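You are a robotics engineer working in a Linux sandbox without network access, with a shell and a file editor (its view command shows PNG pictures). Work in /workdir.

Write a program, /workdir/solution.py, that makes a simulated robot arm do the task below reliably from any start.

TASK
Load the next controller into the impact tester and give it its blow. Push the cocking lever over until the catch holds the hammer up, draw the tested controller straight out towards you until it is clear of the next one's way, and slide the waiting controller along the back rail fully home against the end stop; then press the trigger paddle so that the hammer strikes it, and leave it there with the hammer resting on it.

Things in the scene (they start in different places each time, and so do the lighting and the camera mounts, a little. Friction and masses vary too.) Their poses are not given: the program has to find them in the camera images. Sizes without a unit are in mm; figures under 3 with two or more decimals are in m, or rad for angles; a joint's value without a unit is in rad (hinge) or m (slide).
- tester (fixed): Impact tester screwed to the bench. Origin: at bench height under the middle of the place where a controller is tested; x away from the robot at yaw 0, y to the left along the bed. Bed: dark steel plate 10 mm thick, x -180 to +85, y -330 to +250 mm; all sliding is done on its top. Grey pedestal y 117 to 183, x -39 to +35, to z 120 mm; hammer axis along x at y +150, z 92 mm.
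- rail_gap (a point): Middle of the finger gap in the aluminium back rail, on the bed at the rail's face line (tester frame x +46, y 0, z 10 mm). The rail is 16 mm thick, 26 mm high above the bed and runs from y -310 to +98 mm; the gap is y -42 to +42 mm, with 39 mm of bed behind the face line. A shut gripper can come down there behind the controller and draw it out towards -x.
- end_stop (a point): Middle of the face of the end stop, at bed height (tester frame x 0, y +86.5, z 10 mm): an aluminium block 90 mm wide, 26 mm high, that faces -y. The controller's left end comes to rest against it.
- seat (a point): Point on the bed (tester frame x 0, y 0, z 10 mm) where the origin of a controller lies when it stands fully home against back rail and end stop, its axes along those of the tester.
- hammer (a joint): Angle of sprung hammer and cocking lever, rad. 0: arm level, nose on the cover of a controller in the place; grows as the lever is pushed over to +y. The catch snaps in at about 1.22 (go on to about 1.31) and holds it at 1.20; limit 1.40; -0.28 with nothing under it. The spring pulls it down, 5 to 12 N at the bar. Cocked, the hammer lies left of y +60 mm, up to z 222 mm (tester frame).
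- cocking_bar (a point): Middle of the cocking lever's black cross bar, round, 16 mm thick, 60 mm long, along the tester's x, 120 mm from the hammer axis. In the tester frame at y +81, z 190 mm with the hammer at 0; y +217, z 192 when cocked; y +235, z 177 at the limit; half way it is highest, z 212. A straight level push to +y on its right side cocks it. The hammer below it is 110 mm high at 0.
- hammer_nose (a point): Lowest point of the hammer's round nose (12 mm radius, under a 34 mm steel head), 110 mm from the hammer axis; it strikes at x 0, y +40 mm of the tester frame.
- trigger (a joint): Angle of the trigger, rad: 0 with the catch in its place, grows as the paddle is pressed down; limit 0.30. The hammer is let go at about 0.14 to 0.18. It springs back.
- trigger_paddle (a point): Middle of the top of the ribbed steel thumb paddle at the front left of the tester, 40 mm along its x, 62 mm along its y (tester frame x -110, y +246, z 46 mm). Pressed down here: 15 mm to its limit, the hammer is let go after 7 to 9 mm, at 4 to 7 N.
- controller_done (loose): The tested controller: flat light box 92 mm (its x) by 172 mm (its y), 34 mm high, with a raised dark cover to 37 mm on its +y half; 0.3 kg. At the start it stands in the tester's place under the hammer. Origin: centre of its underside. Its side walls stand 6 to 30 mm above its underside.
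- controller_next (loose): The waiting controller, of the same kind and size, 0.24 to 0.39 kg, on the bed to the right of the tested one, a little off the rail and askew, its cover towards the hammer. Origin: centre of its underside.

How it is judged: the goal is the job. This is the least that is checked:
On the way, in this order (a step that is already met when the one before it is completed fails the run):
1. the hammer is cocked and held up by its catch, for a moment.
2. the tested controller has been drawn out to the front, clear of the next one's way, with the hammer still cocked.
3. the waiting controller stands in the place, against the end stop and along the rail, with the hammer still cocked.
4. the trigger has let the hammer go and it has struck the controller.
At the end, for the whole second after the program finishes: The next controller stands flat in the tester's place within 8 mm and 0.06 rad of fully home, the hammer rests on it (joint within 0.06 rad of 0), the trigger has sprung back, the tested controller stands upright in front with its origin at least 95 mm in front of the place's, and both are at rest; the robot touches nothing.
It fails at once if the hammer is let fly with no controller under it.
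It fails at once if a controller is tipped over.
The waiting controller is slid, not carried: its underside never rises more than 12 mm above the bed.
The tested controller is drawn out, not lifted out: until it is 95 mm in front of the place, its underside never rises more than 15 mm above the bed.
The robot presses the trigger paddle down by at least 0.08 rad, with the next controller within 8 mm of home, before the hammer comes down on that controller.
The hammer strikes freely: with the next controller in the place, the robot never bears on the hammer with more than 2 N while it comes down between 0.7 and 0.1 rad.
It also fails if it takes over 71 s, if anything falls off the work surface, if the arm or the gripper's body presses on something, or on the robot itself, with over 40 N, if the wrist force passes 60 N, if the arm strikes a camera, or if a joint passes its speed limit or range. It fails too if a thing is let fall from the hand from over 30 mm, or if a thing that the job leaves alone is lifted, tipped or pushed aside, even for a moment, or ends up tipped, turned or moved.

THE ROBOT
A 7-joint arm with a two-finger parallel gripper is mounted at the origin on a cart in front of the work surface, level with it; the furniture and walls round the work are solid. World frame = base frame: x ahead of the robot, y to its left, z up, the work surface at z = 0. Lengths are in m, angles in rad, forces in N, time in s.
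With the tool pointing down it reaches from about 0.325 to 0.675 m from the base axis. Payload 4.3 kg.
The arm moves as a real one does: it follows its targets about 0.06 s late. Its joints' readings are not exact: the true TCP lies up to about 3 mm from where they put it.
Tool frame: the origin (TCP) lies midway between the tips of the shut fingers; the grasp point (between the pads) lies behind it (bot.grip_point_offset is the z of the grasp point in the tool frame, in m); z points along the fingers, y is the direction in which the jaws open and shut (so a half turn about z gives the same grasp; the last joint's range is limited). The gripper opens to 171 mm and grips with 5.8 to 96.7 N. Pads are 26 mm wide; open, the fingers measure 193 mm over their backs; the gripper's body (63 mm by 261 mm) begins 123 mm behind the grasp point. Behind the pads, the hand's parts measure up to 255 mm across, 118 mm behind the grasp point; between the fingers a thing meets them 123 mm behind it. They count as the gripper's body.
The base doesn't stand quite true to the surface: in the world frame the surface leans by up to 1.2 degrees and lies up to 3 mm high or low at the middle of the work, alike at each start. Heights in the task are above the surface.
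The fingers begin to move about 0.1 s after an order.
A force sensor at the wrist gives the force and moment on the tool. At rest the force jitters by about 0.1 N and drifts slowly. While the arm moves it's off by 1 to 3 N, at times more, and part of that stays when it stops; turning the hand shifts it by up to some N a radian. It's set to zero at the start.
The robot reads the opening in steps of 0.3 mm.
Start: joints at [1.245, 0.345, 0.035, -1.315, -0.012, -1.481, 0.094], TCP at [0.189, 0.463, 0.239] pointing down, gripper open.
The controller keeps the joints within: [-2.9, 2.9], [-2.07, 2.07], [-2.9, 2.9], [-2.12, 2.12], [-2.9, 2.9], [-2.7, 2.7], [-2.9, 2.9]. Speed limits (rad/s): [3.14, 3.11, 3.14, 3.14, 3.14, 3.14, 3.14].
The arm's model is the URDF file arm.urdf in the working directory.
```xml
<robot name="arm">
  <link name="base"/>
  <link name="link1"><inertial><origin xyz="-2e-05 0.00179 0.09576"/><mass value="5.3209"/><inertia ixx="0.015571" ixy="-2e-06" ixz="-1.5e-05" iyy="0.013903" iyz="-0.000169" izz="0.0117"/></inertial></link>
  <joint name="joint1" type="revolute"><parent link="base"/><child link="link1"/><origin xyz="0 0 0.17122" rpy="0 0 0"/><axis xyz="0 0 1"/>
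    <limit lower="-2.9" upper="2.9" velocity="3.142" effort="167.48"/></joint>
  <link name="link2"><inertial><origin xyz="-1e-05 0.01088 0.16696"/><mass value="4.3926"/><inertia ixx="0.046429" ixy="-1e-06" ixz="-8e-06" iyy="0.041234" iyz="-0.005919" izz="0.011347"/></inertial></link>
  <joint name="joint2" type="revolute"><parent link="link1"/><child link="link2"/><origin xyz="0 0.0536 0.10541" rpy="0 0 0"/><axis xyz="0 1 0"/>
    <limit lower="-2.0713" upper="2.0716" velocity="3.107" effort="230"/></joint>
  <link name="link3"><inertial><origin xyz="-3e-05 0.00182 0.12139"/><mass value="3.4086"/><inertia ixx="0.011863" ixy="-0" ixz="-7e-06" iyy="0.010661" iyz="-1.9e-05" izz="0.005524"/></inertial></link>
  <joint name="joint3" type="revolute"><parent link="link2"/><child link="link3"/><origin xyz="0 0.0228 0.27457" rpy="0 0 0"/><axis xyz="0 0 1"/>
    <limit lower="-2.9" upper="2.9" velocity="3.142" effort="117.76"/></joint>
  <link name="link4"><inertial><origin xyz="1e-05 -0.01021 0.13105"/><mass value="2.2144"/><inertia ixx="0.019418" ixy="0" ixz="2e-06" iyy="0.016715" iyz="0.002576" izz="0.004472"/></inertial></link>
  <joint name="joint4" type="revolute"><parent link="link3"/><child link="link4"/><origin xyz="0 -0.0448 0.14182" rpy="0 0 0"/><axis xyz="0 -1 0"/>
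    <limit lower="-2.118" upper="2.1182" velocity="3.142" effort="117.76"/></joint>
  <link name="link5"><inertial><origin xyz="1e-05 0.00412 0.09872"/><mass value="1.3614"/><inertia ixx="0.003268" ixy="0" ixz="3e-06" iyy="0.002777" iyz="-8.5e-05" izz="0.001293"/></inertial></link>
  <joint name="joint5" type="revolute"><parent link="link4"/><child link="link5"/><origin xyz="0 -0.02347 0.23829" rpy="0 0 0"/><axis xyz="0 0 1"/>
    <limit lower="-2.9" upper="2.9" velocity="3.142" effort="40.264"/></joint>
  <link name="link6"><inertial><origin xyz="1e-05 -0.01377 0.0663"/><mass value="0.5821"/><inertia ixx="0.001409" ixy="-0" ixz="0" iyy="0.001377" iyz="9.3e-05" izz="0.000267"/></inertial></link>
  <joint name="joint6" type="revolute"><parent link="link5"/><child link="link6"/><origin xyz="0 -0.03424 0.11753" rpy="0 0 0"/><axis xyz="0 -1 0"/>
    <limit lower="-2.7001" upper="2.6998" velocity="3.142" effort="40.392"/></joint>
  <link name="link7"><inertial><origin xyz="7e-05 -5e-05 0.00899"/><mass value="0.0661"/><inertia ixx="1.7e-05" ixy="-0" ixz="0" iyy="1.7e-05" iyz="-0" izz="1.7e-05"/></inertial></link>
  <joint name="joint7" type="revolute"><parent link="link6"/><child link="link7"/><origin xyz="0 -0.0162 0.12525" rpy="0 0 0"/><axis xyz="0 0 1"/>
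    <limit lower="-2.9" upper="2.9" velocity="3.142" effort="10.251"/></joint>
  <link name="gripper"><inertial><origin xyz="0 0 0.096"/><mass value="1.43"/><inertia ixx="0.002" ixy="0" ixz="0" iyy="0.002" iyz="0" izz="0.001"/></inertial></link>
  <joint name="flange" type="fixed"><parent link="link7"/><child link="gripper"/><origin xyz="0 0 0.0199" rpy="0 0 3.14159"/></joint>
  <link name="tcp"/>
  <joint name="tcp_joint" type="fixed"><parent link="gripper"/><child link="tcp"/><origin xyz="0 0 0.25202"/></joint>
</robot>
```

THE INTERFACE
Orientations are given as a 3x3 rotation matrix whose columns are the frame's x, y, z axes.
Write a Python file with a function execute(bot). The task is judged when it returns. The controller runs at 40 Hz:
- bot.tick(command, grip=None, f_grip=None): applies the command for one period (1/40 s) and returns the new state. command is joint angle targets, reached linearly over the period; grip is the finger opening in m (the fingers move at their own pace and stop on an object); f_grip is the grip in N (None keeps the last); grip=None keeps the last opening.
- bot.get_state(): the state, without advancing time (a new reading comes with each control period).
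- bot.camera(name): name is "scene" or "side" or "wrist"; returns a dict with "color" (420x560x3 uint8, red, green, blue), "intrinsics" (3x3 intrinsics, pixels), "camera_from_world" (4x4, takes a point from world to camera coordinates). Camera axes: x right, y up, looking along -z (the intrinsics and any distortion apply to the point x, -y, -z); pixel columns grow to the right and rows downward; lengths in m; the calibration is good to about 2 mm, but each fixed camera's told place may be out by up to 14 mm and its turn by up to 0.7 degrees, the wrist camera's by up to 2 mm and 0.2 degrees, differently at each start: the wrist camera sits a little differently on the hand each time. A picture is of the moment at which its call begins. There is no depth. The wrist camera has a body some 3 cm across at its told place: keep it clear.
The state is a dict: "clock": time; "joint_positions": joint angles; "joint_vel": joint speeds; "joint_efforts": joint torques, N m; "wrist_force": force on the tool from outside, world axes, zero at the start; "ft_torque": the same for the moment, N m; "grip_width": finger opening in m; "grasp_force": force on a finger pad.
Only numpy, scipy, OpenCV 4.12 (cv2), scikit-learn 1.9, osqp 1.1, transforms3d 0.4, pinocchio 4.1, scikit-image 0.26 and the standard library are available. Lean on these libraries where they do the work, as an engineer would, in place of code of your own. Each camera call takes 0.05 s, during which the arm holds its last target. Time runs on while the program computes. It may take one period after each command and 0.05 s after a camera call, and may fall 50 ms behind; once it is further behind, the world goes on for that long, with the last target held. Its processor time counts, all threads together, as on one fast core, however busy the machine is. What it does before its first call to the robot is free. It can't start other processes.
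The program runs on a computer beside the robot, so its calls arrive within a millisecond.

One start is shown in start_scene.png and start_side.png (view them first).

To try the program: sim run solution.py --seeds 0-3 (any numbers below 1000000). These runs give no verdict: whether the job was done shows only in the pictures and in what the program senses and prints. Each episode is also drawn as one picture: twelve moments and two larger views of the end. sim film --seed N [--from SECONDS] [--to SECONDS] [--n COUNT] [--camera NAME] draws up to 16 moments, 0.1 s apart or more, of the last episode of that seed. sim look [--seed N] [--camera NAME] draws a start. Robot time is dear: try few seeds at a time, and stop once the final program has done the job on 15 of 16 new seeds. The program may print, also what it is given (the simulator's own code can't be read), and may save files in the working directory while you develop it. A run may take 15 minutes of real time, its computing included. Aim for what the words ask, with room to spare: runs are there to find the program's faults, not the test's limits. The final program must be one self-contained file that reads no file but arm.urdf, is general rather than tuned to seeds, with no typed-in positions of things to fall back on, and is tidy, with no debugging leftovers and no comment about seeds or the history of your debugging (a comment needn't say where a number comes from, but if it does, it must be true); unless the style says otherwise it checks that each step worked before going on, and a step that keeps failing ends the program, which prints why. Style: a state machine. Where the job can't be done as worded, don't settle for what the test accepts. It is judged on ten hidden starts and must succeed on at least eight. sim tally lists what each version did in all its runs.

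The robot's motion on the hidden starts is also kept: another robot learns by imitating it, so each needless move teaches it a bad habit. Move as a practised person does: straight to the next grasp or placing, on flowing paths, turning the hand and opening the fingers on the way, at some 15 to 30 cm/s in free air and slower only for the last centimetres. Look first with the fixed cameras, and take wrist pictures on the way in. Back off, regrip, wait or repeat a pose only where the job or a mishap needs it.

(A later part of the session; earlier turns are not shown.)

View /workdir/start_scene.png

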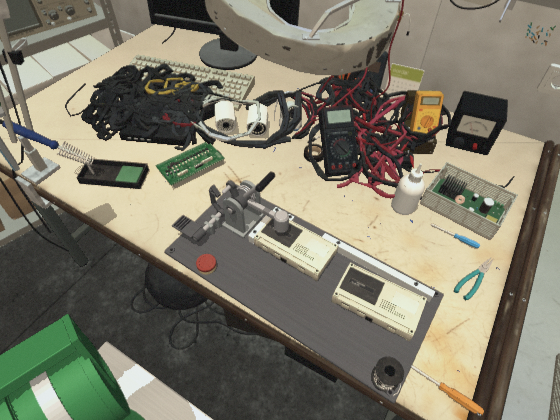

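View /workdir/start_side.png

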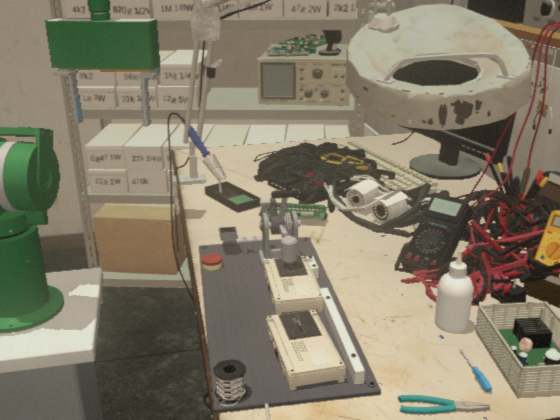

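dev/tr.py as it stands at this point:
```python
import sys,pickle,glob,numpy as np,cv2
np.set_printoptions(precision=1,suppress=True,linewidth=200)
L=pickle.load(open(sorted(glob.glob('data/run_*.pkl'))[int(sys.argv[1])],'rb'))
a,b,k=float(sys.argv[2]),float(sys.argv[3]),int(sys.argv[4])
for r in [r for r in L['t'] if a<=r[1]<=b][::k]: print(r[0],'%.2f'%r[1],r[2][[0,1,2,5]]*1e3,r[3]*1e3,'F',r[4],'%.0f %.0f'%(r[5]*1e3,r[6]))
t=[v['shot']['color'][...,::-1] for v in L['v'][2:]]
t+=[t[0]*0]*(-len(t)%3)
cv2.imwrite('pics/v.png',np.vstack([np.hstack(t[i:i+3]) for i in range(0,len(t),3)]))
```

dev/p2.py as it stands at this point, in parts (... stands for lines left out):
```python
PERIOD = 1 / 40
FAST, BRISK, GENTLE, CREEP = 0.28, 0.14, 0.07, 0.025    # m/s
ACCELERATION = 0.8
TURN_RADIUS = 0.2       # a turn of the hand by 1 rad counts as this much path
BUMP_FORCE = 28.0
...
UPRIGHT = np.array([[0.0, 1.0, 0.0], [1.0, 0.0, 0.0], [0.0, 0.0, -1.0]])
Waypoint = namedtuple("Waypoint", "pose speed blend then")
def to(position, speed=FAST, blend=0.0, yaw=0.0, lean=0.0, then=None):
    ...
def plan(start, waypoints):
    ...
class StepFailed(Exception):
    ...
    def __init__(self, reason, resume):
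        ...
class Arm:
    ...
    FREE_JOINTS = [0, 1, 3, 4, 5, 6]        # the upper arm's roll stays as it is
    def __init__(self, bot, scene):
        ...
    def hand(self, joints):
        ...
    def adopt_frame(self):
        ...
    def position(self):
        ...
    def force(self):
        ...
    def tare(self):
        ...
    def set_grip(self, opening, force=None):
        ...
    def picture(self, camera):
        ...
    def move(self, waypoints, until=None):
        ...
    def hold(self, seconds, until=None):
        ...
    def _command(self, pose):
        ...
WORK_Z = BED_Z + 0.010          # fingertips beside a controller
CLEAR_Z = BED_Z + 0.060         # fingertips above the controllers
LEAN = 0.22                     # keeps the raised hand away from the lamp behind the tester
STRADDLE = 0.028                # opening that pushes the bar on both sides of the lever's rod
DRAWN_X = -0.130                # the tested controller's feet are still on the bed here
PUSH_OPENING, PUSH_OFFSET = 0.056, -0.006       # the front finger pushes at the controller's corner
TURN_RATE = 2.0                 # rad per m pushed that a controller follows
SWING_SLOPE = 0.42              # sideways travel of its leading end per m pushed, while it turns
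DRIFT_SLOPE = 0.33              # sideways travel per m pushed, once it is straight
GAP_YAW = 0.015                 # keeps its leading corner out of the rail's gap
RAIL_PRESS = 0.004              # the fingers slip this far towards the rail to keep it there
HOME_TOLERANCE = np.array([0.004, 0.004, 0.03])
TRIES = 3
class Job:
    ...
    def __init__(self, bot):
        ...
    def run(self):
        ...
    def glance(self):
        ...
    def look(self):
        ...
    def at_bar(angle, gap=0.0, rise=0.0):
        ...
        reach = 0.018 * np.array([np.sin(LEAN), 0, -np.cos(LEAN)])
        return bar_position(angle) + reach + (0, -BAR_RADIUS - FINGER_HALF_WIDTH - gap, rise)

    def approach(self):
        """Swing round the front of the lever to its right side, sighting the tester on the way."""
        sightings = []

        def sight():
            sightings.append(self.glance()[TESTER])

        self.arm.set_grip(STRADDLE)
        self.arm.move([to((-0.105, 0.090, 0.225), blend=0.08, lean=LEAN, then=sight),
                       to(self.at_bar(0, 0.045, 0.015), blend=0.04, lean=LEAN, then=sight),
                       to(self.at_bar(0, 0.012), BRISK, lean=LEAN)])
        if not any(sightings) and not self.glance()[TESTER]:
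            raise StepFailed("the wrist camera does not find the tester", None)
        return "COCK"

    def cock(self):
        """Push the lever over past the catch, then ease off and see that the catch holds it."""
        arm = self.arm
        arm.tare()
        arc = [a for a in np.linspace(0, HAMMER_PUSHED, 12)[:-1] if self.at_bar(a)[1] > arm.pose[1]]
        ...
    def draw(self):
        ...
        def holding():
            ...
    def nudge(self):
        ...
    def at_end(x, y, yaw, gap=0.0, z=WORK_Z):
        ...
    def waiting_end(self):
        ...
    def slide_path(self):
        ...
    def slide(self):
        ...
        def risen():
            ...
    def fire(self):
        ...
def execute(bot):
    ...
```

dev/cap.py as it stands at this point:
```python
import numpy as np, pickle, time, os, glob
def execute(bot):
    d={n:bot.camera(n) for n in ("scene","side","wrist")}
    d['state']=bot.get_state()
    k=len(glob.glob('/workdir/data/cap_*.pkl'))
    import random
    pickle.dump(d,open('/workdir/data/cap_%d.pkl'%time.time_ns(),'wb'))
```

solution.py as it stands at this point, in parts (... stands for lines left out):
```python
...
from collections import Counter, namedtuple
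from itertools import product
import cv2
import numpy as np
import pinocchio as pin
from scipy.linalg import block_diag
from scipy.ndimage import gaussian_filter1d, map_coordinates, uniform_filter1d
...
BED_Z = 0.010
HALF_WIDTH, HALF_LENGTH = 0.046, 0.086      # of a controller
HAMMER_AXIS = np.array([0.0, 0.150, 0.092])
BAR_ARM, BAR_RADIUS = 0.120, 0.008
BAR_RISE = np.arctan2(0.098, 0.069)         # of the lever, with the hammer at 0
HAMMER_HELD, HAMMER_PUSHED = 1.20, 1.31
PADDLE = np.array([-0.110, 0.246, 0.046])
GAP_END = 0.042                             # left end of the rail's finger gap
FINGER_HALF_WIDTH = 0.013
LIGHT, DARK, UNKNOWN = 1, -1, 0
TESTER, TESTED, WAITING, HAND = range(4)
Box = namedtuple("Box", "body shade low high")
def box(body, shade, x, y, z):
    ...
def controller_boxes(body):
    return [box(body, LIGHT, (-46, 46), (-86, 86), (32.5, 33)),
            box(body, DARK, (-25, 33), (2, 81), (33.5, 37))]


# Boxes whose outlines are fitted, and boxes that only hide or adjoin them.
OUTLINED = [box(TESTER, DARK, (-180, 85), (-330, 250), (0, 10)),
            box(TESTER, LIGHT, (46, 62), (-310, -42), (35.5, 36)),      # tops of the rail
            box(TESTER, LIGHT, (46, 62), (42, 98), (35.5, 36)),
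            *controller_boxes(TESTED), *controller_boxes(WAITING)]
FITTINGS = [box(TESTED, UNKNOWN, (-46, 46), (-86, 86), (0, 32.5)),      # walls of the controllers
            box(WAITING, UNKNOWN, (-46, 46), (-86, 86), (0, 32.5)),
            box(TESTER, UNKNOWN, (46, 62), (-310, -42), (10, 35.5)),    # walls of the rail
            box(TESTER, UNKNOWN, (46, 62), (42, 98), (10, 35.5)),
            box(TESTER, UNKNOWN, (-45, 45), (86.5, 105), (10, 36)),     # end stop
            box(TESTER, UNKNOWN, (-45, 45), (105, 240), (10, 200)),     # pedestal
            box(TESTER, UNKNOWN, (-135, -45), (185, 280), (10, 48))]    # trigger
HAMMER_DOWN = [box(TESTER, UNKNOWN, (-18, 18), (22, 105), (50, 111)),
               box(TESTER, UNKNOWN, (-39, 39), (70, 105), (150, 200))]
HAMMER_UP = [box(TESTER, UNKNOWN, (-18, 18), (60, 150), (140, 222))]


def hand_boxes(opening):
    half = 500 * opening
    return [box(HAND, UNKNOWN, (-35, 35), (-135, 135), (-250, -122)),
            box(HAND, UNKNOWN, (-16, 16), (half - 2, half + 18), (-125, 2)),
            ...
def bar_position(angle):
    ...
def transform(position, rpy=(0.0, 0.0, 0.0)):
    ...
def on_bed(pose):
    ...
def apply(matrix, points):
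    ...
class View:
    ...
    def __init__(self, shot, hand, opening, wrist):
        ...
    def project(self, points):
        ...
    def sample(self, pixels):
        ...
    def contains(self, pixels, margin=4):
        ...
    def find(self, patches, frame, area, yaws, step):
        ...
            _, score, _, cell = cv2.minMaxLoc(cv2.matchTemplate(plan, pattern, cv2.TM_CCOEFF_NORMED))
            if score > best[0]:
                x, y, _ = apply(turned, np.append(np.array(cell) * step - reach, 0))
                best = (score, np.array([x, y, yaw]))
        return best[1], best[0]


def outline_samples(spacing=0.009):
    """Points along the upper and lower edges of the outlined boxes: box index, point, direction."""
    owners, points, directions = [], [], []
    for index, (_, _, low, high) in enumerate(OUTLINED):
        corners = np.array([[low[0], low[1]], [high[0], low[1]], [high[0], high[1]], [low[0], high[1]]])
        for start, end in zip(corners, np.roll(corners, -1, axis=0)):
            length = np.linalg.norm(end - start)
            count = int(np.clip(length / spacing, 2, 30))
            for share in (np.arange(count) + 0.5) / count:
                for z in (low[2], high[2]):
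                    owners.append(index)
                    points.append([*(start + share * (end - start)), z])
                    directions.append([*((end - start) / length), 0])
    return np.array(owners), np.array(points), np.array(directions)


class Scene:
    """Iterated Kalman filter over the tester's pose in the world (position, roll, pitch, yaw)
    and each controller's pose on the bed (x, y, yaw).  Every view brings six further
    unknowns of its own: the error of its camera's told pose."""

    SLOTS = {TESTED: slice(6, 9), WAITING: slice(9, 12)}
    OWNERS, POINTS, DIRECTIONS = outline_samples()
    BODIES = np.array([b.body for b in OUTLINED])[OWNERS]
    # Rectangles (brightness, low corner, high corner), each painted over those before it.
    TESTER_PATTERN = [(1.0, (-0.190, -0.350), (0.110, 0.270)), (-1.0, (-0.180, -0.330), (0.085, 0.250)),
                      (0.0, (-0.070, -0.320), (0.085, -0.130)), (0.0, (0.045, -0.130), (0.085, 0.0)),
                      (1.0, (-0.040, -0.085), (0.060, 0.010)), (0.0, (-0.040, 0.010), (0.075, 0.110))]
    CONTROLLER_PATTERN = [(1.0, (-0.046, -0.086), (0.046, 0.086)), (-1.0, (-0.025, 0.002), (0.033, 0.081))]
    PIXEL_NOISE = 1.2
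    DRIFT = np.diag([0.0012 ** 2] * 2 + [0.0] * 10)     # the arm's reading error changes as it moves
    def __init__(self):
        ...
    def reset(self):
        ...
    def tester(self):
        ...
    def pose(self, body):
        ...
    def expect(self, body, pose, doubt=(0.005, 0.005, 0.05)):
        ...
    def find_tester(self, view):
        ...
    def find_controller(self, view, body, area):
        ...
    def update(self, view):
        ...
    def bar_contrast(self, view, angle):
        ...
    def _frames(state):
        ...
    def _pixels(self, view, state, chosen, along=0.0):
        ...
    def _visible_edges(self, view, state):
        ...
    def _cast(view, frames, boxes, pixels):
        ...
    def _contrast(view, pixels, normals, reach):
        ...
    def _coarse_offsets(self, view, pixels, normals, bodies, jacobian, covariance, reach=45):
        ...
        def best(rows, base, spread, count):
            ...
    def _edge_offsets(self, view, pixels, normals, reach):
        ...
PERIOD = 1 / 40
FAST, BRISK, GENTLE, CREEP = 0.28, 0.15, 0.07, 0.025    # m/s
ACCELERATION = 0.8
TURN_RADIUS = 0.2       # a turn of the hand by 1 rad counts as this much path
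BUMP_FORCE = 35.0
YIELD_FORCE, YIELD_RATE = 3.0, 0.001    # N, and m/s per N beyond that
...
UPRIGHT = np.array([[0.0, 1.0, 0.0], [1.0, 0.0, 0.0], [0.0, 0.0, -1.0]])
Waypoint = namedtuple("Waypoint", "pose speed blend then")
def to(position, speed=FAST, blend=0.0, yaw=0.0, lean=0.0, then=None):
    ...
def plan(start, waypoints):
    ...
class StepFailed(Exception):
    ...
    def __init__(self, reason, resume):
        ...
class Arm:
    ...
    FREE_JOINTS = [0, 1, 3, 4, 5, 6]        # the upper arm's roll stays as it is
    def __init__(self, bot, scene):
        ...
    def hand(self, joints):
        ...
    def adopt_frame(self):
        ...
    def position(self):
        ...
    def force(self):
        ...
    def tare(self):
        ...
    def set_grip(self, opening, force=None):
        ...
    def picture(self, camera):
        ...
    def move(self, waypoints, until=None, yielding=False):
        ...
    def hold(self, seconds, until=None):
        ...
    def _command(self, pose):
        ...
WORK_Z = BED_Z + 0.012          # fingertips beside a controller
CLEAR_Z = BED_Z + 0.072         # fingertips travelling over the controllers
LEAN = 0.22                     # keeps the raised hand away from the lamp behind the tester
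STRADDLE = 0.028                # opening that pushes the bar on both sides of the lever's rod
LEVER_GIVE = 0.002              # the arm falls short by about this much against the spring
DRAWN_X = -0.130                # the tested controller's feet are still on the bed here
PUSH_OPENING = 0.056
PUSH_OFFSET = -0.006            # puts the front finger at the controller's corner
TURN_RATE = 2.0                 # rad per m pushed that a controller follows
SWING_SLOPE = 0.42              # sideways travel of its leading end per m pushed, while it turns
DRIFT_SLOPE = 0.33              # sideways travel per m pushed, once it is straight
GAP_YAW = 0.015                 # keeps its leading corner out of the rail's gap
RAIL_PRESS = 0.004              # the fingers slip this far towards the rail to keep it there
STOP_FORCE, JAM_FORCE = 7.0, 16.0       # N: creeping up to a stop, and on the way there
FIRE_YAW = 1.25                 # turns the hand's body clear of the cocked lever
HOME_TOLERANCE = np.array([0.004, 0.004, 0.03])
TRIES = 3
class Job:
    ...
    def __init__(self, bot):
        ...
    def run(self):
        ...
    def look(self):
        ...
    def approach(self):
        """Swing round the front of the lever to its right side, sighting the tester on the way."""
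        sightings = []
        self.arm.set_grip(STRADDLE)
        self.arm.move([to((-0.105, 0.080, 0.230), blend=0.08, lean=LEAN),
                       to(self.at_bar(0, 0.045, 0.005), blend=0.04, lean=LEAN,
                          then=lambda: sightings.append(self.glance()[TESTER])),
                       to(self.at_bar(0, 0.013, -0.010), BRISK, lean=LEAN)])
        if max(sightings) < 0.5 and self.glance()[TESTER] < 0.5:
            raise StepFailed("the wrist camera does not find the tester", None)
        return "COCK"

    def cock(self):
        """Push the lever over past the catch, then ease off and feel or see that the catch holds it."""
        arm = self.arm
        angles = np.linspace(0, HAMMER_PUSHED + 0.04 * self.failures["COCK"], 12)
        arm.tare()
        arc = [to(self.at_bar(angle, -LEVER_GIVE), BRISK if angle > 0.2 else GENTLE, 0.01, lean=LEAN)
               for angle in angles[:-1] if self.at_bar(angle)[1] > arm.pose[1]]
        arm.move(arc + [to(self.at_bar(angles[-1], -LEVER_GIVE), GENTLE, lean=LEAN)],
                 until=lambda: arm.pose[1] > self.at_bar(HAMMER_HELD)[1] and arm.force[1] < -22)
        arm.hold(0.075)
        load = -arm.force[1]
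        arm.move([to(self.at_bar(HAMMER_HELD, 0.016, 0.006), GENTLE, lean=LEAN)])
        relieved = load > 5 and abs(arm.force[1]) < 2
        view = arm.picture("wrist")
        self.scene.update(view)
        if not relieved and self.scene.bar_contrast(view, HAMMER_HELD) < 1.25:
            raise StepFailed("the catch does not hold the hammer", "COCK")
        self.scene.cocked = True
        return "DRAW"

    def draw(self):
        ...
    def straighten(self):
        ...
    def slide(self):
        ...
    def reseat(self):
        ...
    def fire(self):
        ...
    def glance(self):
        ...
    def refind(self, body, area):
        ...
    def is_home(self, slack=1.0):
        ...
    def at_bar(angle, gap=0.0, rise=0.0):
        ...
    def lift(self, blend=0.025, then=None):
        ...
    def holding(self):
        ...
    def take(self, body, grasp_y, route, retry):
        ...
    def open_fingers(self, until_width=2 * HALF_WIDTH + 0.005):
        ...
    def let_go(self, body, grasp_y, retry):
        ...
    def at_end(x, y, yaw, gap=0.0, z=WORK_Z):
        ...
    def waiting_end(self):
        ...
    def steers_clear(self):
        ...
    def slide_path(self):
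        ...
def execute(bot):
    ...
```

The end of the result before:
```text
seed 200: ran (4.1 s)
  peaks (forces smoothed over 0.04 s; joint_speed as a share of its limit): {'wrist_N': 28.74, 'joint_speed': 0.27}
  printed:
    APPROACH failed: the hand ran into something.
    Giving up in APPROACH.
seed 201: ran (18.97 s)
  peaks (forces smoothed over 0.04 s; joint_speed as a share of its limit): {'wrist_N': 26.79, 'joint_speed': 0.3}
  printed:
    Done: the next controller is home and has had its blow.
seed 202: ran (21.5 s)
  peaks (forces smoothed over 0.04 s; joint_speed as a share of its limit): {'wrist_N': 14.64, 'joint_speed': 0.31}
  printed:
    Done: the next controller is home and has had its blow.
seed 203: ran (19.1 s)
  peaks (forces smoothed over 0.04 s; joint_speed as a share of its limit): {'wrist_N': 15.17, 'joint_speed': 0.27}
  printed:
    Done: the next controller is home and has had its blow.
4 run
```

```bash
cd /workdir; cat solution.py dev/wrap.py > dev/run.py; sim run dev/run.py --seeds 200; python dev/tr.py -1 1.8 3.2 1; sim film --seed 200 --from 1.9 --to 3.0 --n 12 --camera wrist
```

```text
seed 200: ran (4.2 s)
  peaks (forces smoothed over 0.04 s; joint_speed as a share of its limit): {'wrist_N': 28.74, 'joint_speed': 0.27}
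  printed:
    > LOOK 0.00
        scene [100.  100.   93.5] [ 554.3   -3.7    0.5  -11.1    7.3  -60.8   -1.3    0.8   -4.4  -40.  -218.7   69.3]
        side [ 98.5 100.  100. ] [ 553.3    4.9    0.6  -15.5    9.2  -65.6   -1.2    0.6   -6.   -40.5 -219.1   69.5]
    > APPROACH 0.10
        wrist [89.5 37.5  0. ] [ 553.1   28.4   -1.5  -12.     8.9  -65.    -1.3    0.9   -6.   -40.5 -219.3   69.7]
    APPROACH failed: the hand ran into something.
    Giving up in APPROACH.
    F  APPROACH [ -6.5 -27.7  27.7] maxq7 1.29
seed 200 drawn, picture: /workdir/pics/film_31_200.png
1 run
APPROACH 1.80 [-125.4  107.4  228.1  -27.8] [-136.3  118.1  231.8] F [-0.2 -0.4  1.4] 28 0
APPROACH 1.82 [-120.5  102.6  227.1  -24.3] [-131.6  112.6  231.6] F [ 0.3 -0.9  1.1] 28 0
APPROACH 1.85 [-115.5   97.8  225.9  -21. ] [-126.9  107.1  230.9] F [ 0.4 -1.1  1.1] 28 0
APPROACH 1.88 [-110.5   93.2  224.5  -17.8] [-122.4  101.7  229.8] F [ 1.4 -1.2  1.4] 28 0
APPROACH 1.90 [-105.5   88.6  223.1  -15. ] [-118.1   96.5  228.3] F [ 1.4 -0.5 -0.3] 28 0
APPROACH 1.93 [-100.4   84.2  221.4  -12.3] [-113.6   91.6  226.6] F [ 0.8 -0.9 -0.5] 28 0
APPROACH 1.95 [-95.2  79.8 219.7  -9.9] [-108.9   86.9  225. ] F [ 0.1 -1.5 -0.9] 28 0
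APPROACH 1.98 [-90.   75.6 217.7  -7.8] [-104.    82.4  223.3] F [-0.  -1.1 -0. ] 28 0
APPROACH 2.00 [-84.8  71.5 215.7  -5.9] [-98.9  78.  221.6] F [ 0.7 -0.5 -0.2] 28 0
APPROACH 2.02 [-79.5  67.5 213.5  -4.3] [-93.7  73.8 219.7] F [ 0.9 -0.9  0.6] 28 0
APPROACH 2.05 [-74.2  63.6 211.1  -2.9] [-88.5  69.7 217.8] F [ 0.7 -0.2  1.1] 28 0
APPROACH 2.08 [-68.8  59.9 208.6  -1.8] [-83.2  65.7 215.6] F [ 0.8 -0.2  0.8] 28 0
APPROACH 2.10 [-63.4  56.3 205.9  -1. ] [-77.9  61.8 213.3] F [1.2 0.  0.9] 28 0
APPROACH 2.12 [-58.1  52.8 203.1  -0.4] [-72.5  58.1 210.9] F [0.9 0.2 0.3] 28 0
APPROACH 2.15 [-52.6  49.5 200.2  -0.1] [-67.2  54.4 208.3] F [0.3 0.3 0.8] 28 0
APPROACH 2.17 [-47.2  46.2 197.2  -0. ] [-61.8  51.  205.6] F [ 0.4 -0.6  1.3] 28 0
APPROACH 2.20 [-41.8  43.  194.1   0. ] [-56.4  47.6 202.7] F [ 0.2 -0.6  0.7] 28 0
APPROACH 2.23 [-36.4  39.9 191.    0. ] [-51.   44.4 199.7] F [ 0.1 -1.4  0.5] 28 0
APPROACH 2.25 [-31.   36.7 188.    0. ] [-45.6  41.2 196.6] F [-0.2 -0.2  0.6] 28 0
APPROACH 2.27 [-25.8  33.7 185.1   0. ] [-40.2  38.1 193.5] F [-0.4 -0.6  0.3] 28 0
APPROACH 2.30 [-21.   31.  182.3   0. ] [-34.9  35.1 190.4] F [ 0.3 -1.   0.1] 28 0
APPROACH 2.33 [-16.5  28.7 179.6   0. ] [-29.8  32.1 187.3] F [ 1.1 -0.4 -0.5] 28 0
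APPROACH 2.35 [-12.4  26.8 177.    0. ] [-24.9  29.2 184.2] F [ 0.6 -1.2 -0.1] 28 0
APPROACH 2.38 [ -8.6  25.3 174.6   0. ] [-20.3  26.7 181.3] F [ 1.4 -0.8 -0.2] 28 0
APPROACH 2.40 [ -5.3  24.2 172.2   0. ] [-16.1  24.5 178.4] F [ 1.2 -0.7  0.2] 28 0
APPROACH 2.42 [ -2.4  23.7 170.    0. ] [-12.3  22.7 175.7] F [ 0.9 -1.7  0.6] 28 0
APPROACH 2.45 [  0.1  23.6 168.    0. ] [ -8.8  21.4 173.2] F [ 1.4 -1.2 -0. ] 28 0
APPROACH 2.52 [  2.1  23.9 166.1   0. ] [ -2.4  17.  167.5] F [ 1.7 -1.  -2.1] 28 0
APPROACH 2.55 [  3.7  24.7 164.5   0. ] [ -1.5  14.6 166.7] F [-0.4 -2.2 -0.6] 28 0
APPROACH 2.58 [  4.8  25.8 163.    0. ] [ -0.1  13.7 166.2] F [-0.6 -3.4 -0.2] 28 0
APPROACH 2.60 [  5.6  27.3 161.6   0. ] [  1.5  14.5 165.5] F [ 0.4 -3.2  0.2] 28 0
APPROACH 2.62 [  6.1  29.2 160.3   0. ] [  3.2  16.6 164.5] F [ 1.2 -1.7  0.1] 28 0
APPROACH 2.65 [  6.3  31.6 159.    0. ] [  4.4  19.4 163.3] F [ 1.3 -1.4  0.9] 28 0
APPROACH 2.67 [  6.3  34.4 157.7   0. ] [  5.2  22.8 161.8] F [ 0.7 -0.1  0.4] 28 0
APPROACH 2.70 [  6.3  37.3 156.3   0. ] [  5.5  26.2 160.3] F [ 0.5 -0.2 -0.5] 28 0
APPROACH 2.73 [  6.3  40.  155.1   0. ] [  5.6  29.7 158.9] F [ 0.7 -0.3 -0.5] 28 0
APPROACH 2.75 [  6.3  42.2 154.    0. ] [  5.7  33.1 157.7] F [-1.4 -0.1  5.2] 28 7
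APPROACH 2.77 [  6.3  44.  153.2   0. ] [  6.4  33.4 157.5] F [ -6.5 -27.7  27.7] 28 12
APPROACH 2.80 [  6.4  33.4 157.5   0. ] [  6.8  33.2 157.3] F [ -4.  -24.4  24.3] 28 13
picture: /workdir/pics/part_1_200.png
```

```bash
cd /workdir; cat > dev/t3.py <<'E'
import sys,glob,pickle;sys.path.insert(0,'.')
from solution import *
np.set_printoptions(precision=1,suppress=True,linewidth=200)
def draw(s,v,c,k=2):
    st=np.r_[s.mean,np.zeros(6)];ch,n=s._visible_edges(v,st);px=s._pixels(v,st,ch);o,f=s._edge_offsets(v,px,n,3)
    im=cv2.resize(c['color'][...,::-1],None,fx=k,fy=k,interpolation=cv2.INTER_CUBIC)
    for p,a,b in zip(px,o,f): cv2.circle(im,tuple(np.rint((p+.5)*k-.5).astype(int).tolist()),3,(0,255,0) if b and abs(a)<1 else (255,0,0) if b and abs(a)<2 else (0,0,255),-1)
    return im
def load(v):
    s=Scene();s.mean=v['mean'].copy();s.covariance=v['cov'].copy();s.cocked=v['cocked'];return s,View(v['shot'],v['hand'],v['opening'],v['name']=='wrist')
if __name__=='__main__':
    L=pickle.load(open(sorted(glob.glob('data/run_*'))[-1],'rb'));v=L['v'][2];s,w=load(v);a=draw(s,w,v['shot']);print(np.sqrt(np.diag(s.covariance))*1e3,s.update(w),s.mean*1e3)
    cv2.imwrite('pics/t.png',np.hstack([a,draw(s,w,v['shot'])]))
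E
python dev/t3.py
```

View /workdir/pics/t.png

```text
[ 7.4  6.7  1.9  4.5  5.9  4.9  0.6  1.2 11.1  0.4  0.6  5.8] [0.9 0.4 0. ] [ 553.1   28.4   -1.5  -12.     8.9  -65.    -1.3    0.9   -6.   -40.5 -219.3   69.7]
```

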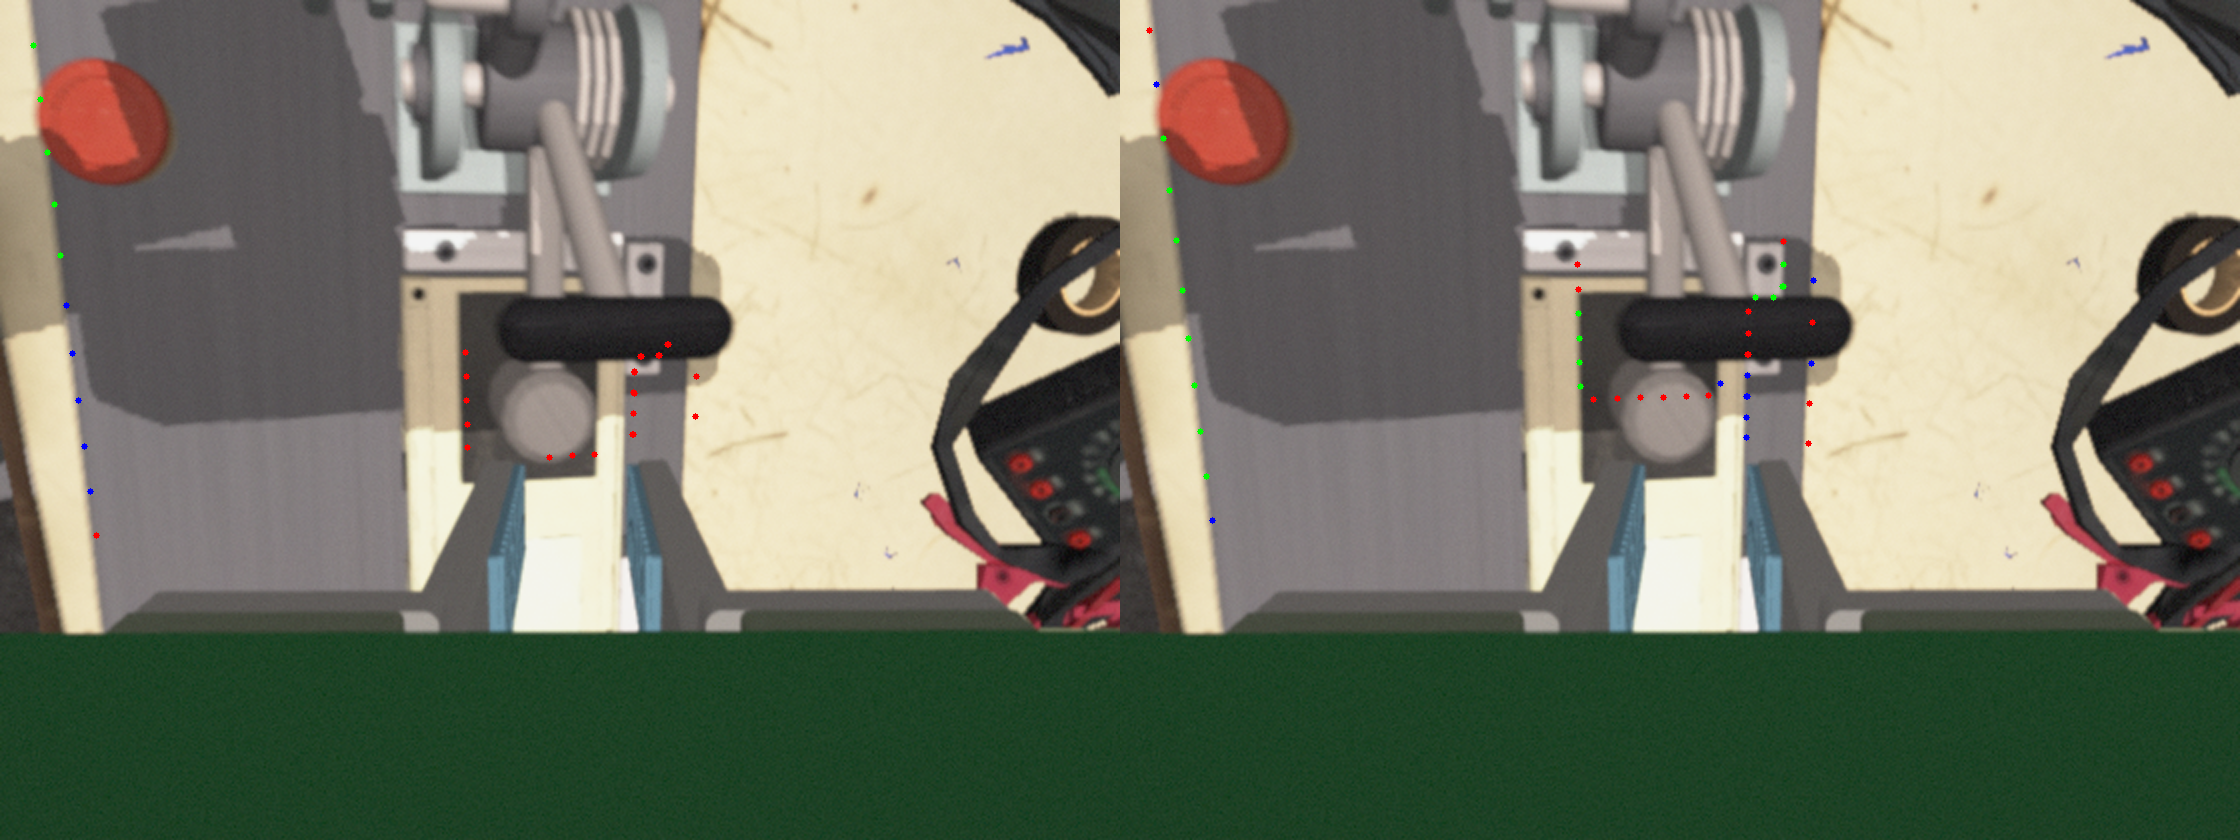

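```bash
cd /workdir; python - <<'E'
s=open('solution.py').read()
a=s.index("        sightings = []");b=s.index('        return "COCK"')
s=s[:a]+'''
        def sight():
            if self.glance()[TESTER] < 0.7:
                raise StepFailed("the wrist camera does not find the bed's left end", "APPROACH")

        self.arm.set_grip(STRADDLE)
        self.arm.move([to((-0.135, 0.130, 0.235), blend=0.08, lean=LEAN, then=sight),
                       to((-0.075, 0.060, 0.215), blend=0.05, lean=LEAN),
                       to(self.at_bar(0, 0.040), blend=0.04, lean=LEAN),
                       to(self.at_bar(0, 0.013, -0.010), BRISK, lean=LEAN)])
'''+s[b:]
open('solution.py','w').write(s)
E
cat solution.py dev/wrap.py > dev/run.py; sim run dev/run.py --seeds 200-201;python dev/t3.py
```

View /workdir/pics/t.png

```text
seed 200: ran (19.12 s)
  peaks (forces smoothed over 0.04 s; joint_speed as a share of its limit): {'wrist_N': 16.85, 'joint_speed': 0.26}
  printed:
    > LOOK 0.00
        scene [100.  100.   93.5] [ 554.3   -3.7    0.5  -11.1    7.3  -60.8   -1.3    0.8   -4.4  -40.  -218.7   69.3]
        side [ 98.5 100.  100. ] [ 553.3    4.9    0.6  -15.5    9.2  -65.6   -1.2    0.6   -6.   -40.5 -219.1   69.5]
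    > APPROACH 0.10
        wrist [100.   12.5   0. ] [ 550.6   -5.3    0.2  -18.1   10.2  -69.5   -1.3    0.4   -3.1  -40.5 -219.1   69.8]
    > COCK 2.88
        wrist [100.   0.   0.] [ 549.    -4.    -0.1  -18.6   11.3  -71.8   -1.3    0.4   -4.   -40.5 -219.2   69.9]
    > DRAW 5.22
        wrist [100. 100.   0.] [ 549.1   -3.5   -1.5  -17.6   11.7  -71.7   -1.4   -1.7   -6.5  -40.5 -219.3   70. ]
    > SLIDE 8.95
        wrist [89.1  0.  92.9] [ 551.2   -3.2   -1.9  -14.8   13.4  -73.  -130.9   -0.9    0.   -40.4 -220.3   69.4]
        wrist [ 93.8  68.8 100. ] [ 550.6   -3.1   -1.7  -15.4   15.3  -73.4 -131.6   -1.     4.    -1.2    0.7    4.9]
    > FIRE 13.78
        scene [100.   90.9 100. ] [ 550.7   -3.3   -1.7  -15.8   15.2  -72.9 -132.    -0.2    8.8   -1.5    2.8   -1.7]
    Done: the next controller is home and has had its blow.
    F  APPROACH [ 2.3 -3.3  1.4] COCK [ 5.4 -8.8  5.7] DRAW [ 6.7  2.3 17.9] SLIDE [  2.1 -12.4   3.1] FIRE [-5.3  4.2 14.8] maxq7 2.16
seed 201: ran (19.12 s)
  peaks (forces smoothed over 0.04 s; joint_speed as a share of its limit): {'wrist_N': 16.13, 'joint_speed': 0.3}
  printed:
    > LOOK 0.00
        scene [ 97.4 100.  100. ] [ 567.9  -13.8    0.2  -10.1   10.5   12.6   -1.5   -0.3   -8.   -14.8 -205.6  167.1]
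        side [100. 100. 100.] [ 570.3   -8.3    0.5  -15.1   13.9   15.    -1.2   -0.2  -11.5  -15.3 -205.8  166.6]
    > APPROACH 0.10
        wrist [100.    6.2   0. ] [ 558.1  -16.     0.2  -17.3   18.3   11.3   -1.3   -0.5   -8.3  -15.3 -205.9  167. ]
    > COCK 2.98
        wrist [96.  0.  0.] [ 557.3  -16.    -0.4  -18.6   19.2    7.    -1.3   -0.5   -9.   -15.3 -206.   167.5]
    > DRAW 5.33
        wrist [100. 100.   0.] [ 558.   -16.6   -1.1  -17.3   16.9    6.7   -1.7   -1.4   -7.4  -15.3 -206.   167.5]
    > SLIDE 9.05
        wrist [ 90.4   0.  100. ] [ 560.7  -15.5   -1.3  -14.6   15.4    5.2 -131.1   -2.6    0.   -15.4 -206.9  164.7]
        wrist [ 93.8  68.8 100. ] [ 560.2  -15.7   -1.3  -15.2   16.7    4.6 -131.3   -2.9    1.1    0.     0.3    0.5]
    > FIRE 13.78
        scene [ 97.3  97.  100. ] [ 560.4  -15.7   -1.3  -15.5   17.2    4.9 -131.7   -2.     4.    -0.5    2.   -10.9]
    Done: the next controller is home and has had its blow.
    F  APPROACH [-2.  -3.5  1.8] COCK [  7.4 -12.2  -5.9] DRAW [ 6.3 -2.9 16.6] SLIDE [ -2.  -12.7   3.5] FIRE [-4.8  4.  14.8] maxq7 2.27
seed 200 drawn, picture: /workdir/pics/film_33_200.png
seed 201 drawn, picture: /workdir/pics/film_33_201.png
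2 run
[ 7.4  6.7  1.9  4.5  5.9  4.9  0.6  1.2 11.1  0.4  0.6  5.8] [1.  0.1 0. ] [ 550.6   -5.3    0.2  -18.1   10.2  -69.5   -1.3    0.4   -3.1  -40.5 -219.1   69.8]
```

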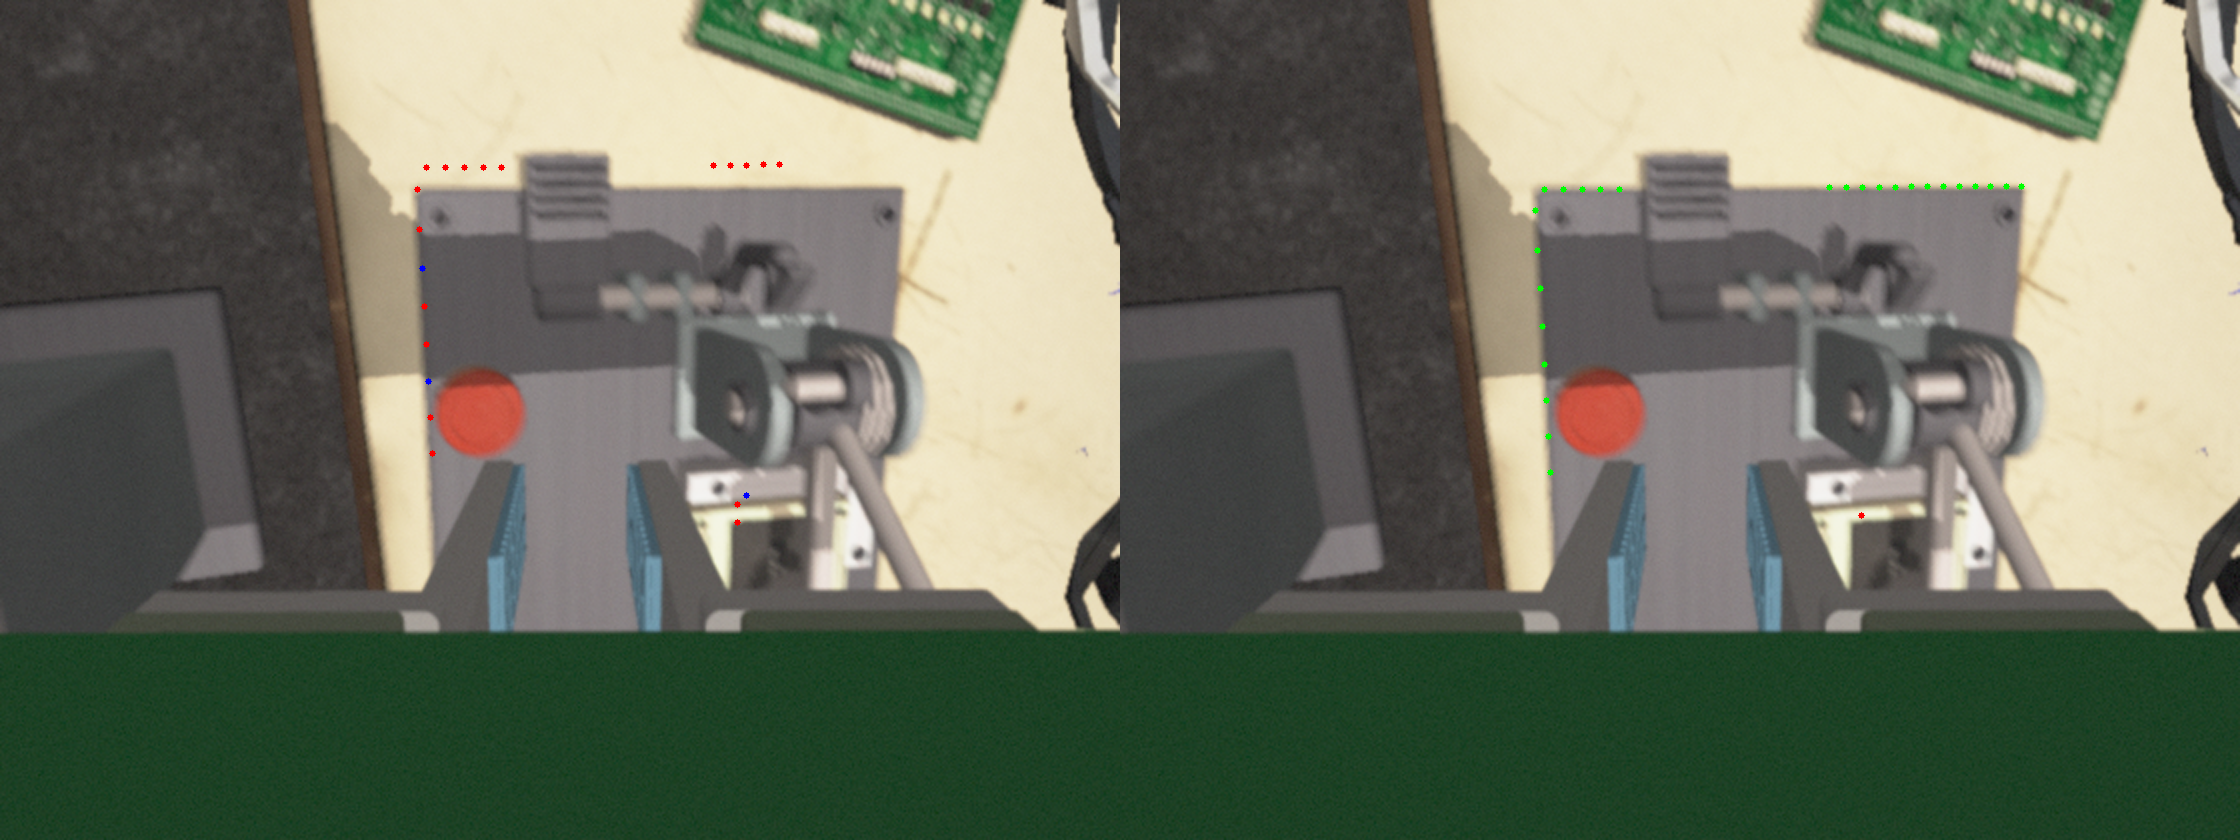

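```bash
cd /workdir; python - <<'E'
s=open('solution.py').read()
def rep(a,b):
    global s
    assert s.count(a)==1,a
    s=s.replace(a,b)
rep("spacing=0.009","spacing=0.007")
rep("count = int(np.clip(length / spacing, 2, 30))","count = round(length / spacing)")
rep("PIXEL_NOISE = 1.2","PIXEL_NOISE = 1.5")
rep("(105, 240), (10, 200)),     # pedestal","(105, 225), (10, 140)),     # pedestal")
rep('''               box(TESTER, UNKNOWN, (-39, 39), (70, 105), (150, 200))]''','''               box(TESTER, UNKNOWN, (-8, 8), (81, 150), (92, 190)),
               box(TESTER, UNKNOWN, (-39, 39), (71, 91), (180, 200))]''')
rep('''HAMMER_UP = [box(TESTER, UNKNOWN, (-18, 18), (60, 150), (140, 222))]''','''HAMMER_UP = [box(TESTER, UNKNOWN, (-18, 18), (60, 150), (140, 222)),
             box(TESTER, UNKNOWN, (-39, 39), (207, 227), (182, 202))]''')
rep('''        view = arm.picture("wrist")
        self.scene.update(view)
        if not relieved and self.scene.bar_contrast(view, HAMMER_HELD) < 1.25:
            raise StepFailed("the catch does not hold the hammer", "COCK")
        self.scene.cocked = True
''','''        view = arm.picture("wrist")
        if not relieved and self.scene.bar_contrast(view, HAMMER_HELD) < 1.25:
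            raise StepFailed("the catch does not hold the hammer", "COCK")
        self.scene.cocked = True
        self.scene.update(view)
''')
open('solution.py','w').write(s)
E
cat > dev/t4.py <<'E'
from t3 import *
import time
rng=np.random.default_rng(0)
R=sorted(glob.glob('data/run_*'))
for f in R[:1]+R[-2:]+R[1:3]:
    L=pickle.load(open(f,'rb'));print(f)
    for i,v in enumerate(L['v']):
        if i<2: continue
        if v['state']=='COCK': v['cocked']=True
        s,w=load(v);n=len(s._visible_edges(w,np.r_[s.mean,np.zeros(6)])[0]);t=time.process_time();su=s.update(w);t=time.process_time()-t;m=s.mean;E=[]
        for k in range(25):
            s,w=load(v);s.mean[:2]=m[:2]+rng.uniform(-1,1,2)*(.017 if i==2 else .004);u=s.update(w);E.append(np.abs(s.mean-m)[:2].max() if u[0] else -1e-3)
        print('  ',v['state'],v['name'],n,'%.0fms'%(t*1e3),su*100,m[:3]*1e3,m[6:]*1e3,'worst %.1f'%(max(E)*1e3),'dropped',sum(e<0 for e in E))
for p in sorted(glob.glob('data/cap_*')):
    d=pickle.load(open(p,'rb'));v=View(d['scene'],np.eye(4),.1,0);s=Scene();s.find_tester(v);s.find_controller(v,WAITING,((-0.10, 0.02), (-0.29, -0.16)));print(s.update(v)*100,s.update(View(d['side'],np.eye(4),.1,0))*100,s.mean*1e3)
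E
python dev/t4.py
```

```text
data/run_1799221429362664528.pkl
   APPROACH wrist 60 8ms [100.   12.5   0. ] [548.2 -44.1   0.1] [  -1.     0.8   -3.7  -25.9 -206.1   -1.6] worst 1.6 dropped 0
   APPROACH wrist 80 6ms [100. 100.   0.] [548.7 -43.7  -0.5] [  -1.3   -0.2   -5.1  -26.  -206.2   -1.5] worst 3.0 dropped 0
   COCK wrist 48 6ms [100.   0.   0.] [548.1 -43.7  -0.9] [  -1.2   -0.2   -5.8  -25.9 -206.3   -1.5] worst 2.3 dropped 0
   DRAW wrist 149 8ms [100. 100.   0.] [549.3 -43.8  -0.3] [  -1.5   -0.6   -3.9  -26.  -206.3   -1.3] worst 2.1 dropped 0
   SLIDE wrist 103 17ms [ 31.2 100.    0. ] [550.  -44.2  -0.3] [-129.5   -4.    -3.   -26.  -206.3   -1.3] worst 3.7 dropped 0
   SLIDE wrist 203 17ms [ 71.   0. 100.] [551.8 -43.6   0. ] [-130.    -0.1    0.   -26.  -207.    -1.8] worst 3.1 dropped 0
   SLIDE wrist 85 9ms [100.   93.8  97.6] [551.5 -43.9   0.1] [-129.5   -3.5    0.4   -0.6    1.1    0.9] worst 3.5 dropped 0
   FIRE scene 280 34ms [ 87.2  95.5 100. ] [551.3 -44.5   0.2] [-129.3   -2.6    4.4   -0.6    1.6    2. ] worst 4.3 dropped 0
   FIRE scene 280 47ms [ 85.8  95.5 100. ] [551.1 -44.9   0.3] [-129.3   -2.5    6.2   -0.6    1.8    1.5] worst 4.1 dropped 0
data/run_1799221974914797877.pkl
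   APPROACH wrist 53 19ms [100.    6.2   0. ] [557.9 -16.8   0.1] [  -1.3   -0.4   -9.2  -15.3 -205.9  167.2] worst 2.4 dropped 0
   COCK wrist 47 5ms [95.7  0.   0. ] [557.3 -16.   -0.6] [  -1.3   -0.5   -9.1  -15.3 -206.   167.5] worst 2.2 dropped 0
   DRAW wrist 104 7ms [100. 100.   0.] [558.  -16.6  -1.1] [  -1.7   -1.4   -6.6  -15.3 -206.   167.5] worst 2.8 dropped 0
   SLIDE wrist 189 8ms [ 88.   0. 100.] [560.7 -15.6  -1.4] [-131.1   -2.6    0.   -15.4 -206.8  164.1] worst 2.9 dropped 0
   SLIDE wrist 89 8ms [100.   93.8 100. ] [560.2 -15.7  -1.3] [-131.3   -2.9    1.1    0.     0.3    1.1] worst 2.8 dropped 0
   FIRE scene 276 50ms [ 99.3 100.  100. ] [560.4 -15.7  -1.3] [-131.5   -1.9    3.9   -0.4    2.   -11.3] worst 4.0 dropped 0
data/run_1799221976753737962.pkl
   APPROACH wrist 52 31ms [100.   12.5   0. ] [550.4  -5.6  -0.9] [  -1.2    0.7   -5.4  -40.5 -219.2   69.7] worst 1.7 dropped 0
   COCK wrist 47 6ms [95.7  0.   0. ] [548.9  -4.   -0.6] [  -1.3    0.4   -4.6  -40.5 -219.2   69.8] worst 2.5 dropped 0
   DRAW wrist 104 7ms [100. 100.   0.] [549.   -3.7  -1.6] [  -1.4   -1.5   -6.4  -40.5 -219.3   70. ] worst 3.1 dropped 0
   SLIDE wrist 203 9ms [86.   0.  92.7] [551.2  -3.2  -1.9] [-130.9   -0.9    0.   -40.4 -220.1   69.2] worst 2.8 dropped 0
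   SLIDE wrist 88 8ms [100.   93.8 100. ] [550.7  -3.2  -1.7] [-131.7   -1.1    3.6   -1.2    0.7    4.6] worst 2.6 dropped 0
   FIRE scene 293 57ms [100.   95.5 100. ] [550.7  -3.3  -1.7] [-131.9   -0.1    8.    -1.5    2.7   -5. ] worst 3.7 dropped 0
data/run_1799221566421462300.pkl
   APPROACH wrist 78 31ms [ 98.1 100.    0. ] [547.7 -35.2   0.4] [  -1.1   -1.    -7.7  -22.2 -225.9  257.8] worst 29.6 dropped 0
   COCK wrist 71 6ms [100.   0.   0.] [546.3 -35.2   0.7] [  -1.    -1.    -7.4  -22.2 -225.9  257.8] worst 2.3 dropped 0
   DRAW wrist 105 7ms [100. 100.   0.] [547.1 -35.8   0.8] [  -1.1   -1.4   -5.3  -22.2 -225.9  258.1] worst 2.5 dropped 0
   SLIDE wrist 188 9ms [ 91.1   0.  100. ] [549.8 -34.7   0.4] [-130.9   -2.5    0.   -21.7 -226.3  256. ] worst 3.2 dropped 0
   SLIDE wrist 88 9ms [100.   93.8 100. ] [549.3 -34.7   0.6] [-130.8   -3.4    7.1   -0.4   -0.4    4.7] worst 3.4 dropped 0
   FIRE scene 271 41ms [100.   98.9 100. ] [549.5 -34.9   0.7] [-130.7   -2.7    6.3   -0.8    1.3   -5.4] worst 4.1 dropped 0
data/run_1799221570318050337.pkl
   APPROACH wrist 79 31ms [ 98.2 100.    0. ] [556.7 -40.   -0.8] [  -1.1   -0.5   -7.3  -41.3 -218.5   16.6] worst 31.5 dropped 0
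   COCK wrist 71 6ms [95.8  0.   0. ] [555.4 -40.   -0.8] [  -1.    -0.5   -7.9  -41.3 -218.6   16.8] worst 2.3 dropped 0
   DRAW wrist 110 7ms [100. 100.   0.] [556.1 -40.4  -0.6] [  -1.4   -0.9   -5.7  -41.3 -218.6   17.3] worst 2.2 dropped 0
   SLIDE wrist 204 9ms [87.2  0.  99.1] [558.9 -40.1  -0.3] [-130.9   -1.1    0.   -41.5 -218.7   16.9] worst 3.3 dropped 0
   SLIDE wrist 89 9ms [100.   93.8 100. ] [558.2 -40.1  -0. ] [-130.    -0.8    8.9   -0.2    0.1    3.2] worst 3.3 dropped 0
   FIRE scene 279 40ms [ 98.6  97.7 100. ] [558.  -40.1  -0. ] [-130.1   -0.7    8.4   -0.3    1.7   -7.4] worst 3.9 dropped 0
[ 93.2 100.   95.6] [ 93.8 100.  100. ] [ 556.5   28.7   -0.4  -12.3   13.8   87.5   -0.8   -0.4   -7.8  -25.8 -227.9  154.5]
[ 87.8 100.   98.3] [ 95. 100. 100.] [ 549.5  -39.4    0.3   -8.8   21.   -96.6   -0.8    1.    -4.9  -25.9 -206.    -2.1]
[ 81.1 100.   96.7] [ 89.7 100.  100. ] [ 544.8  -28.1    0.2   -9.1   14.7  -78.3   -1.2    1.4   -1.8  -34.  -211.3   42.2]
[100.  100.   94.2] [ 99.3 100.  100. ] [ 543.6  -37.4   -0.4  -21.1   12.5   15.9   -1.8   -0.4   -9.2  -20.2 -225.8  152. ]
[ 99.3 100.  100. ] [100. 100. 100.] [ 553.1  -23.8    0.3  -16.3   13.8  -49.2   -1.3    0.7   -6.6  -35.  -227.5   23.7]
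[ 99.3 100.   98.5] [100. 100. 100.] [ 553.1  -17.3    0.2  -13.4   17.7  -78.8   -1.2   -0.1   -5.1  -16.1 -215.4  132.5]
[100. 100. 100.] [ 99.7 100.  100. ] [ 554.8  -24.8    0.7  -18.8    9.9  -24.7   -0.6   -0.2   -4.8  -22.  -225.7  251.8]
[100. 100. 100.] [ 99. 100. 100.] [ 547.5   28.7    0.1  -15.2   15.7  -53.9   -1.3    0.7   -5.3  -18.1 -217.    79.7]
[ 98.  100.   96.9] [ 97. 100. 100.] [ 554.5   23.2   -0.1  -17.6   13.1   54.    -0.7    0.1   -7.8  -39.3 -216.7   73.3]
[ 99.3 100.   96.7] [ 99. 100. 100.] [ 550.3  -30.4    0.3   -7.5   13.8   60.6   -0.4    0.2   -7.1  -41.2 -218.3   16.6]
[ 98.6 100.   97.1] [ 99.7 100.  100. ] [ 562.1  -35.9    0.7  -13.5   14.8  -71.6   -1.1   -0.8   -6.5  -29.3 -206.3   97.8]
[ 76.2 100.   98.9] [ 85.2  97.5 100. ] [ 534.2  -23.     0.5  -19.3   16.3  -83.3   -1.4    0.3   -7.   -14.5 -213.   144.2]
```

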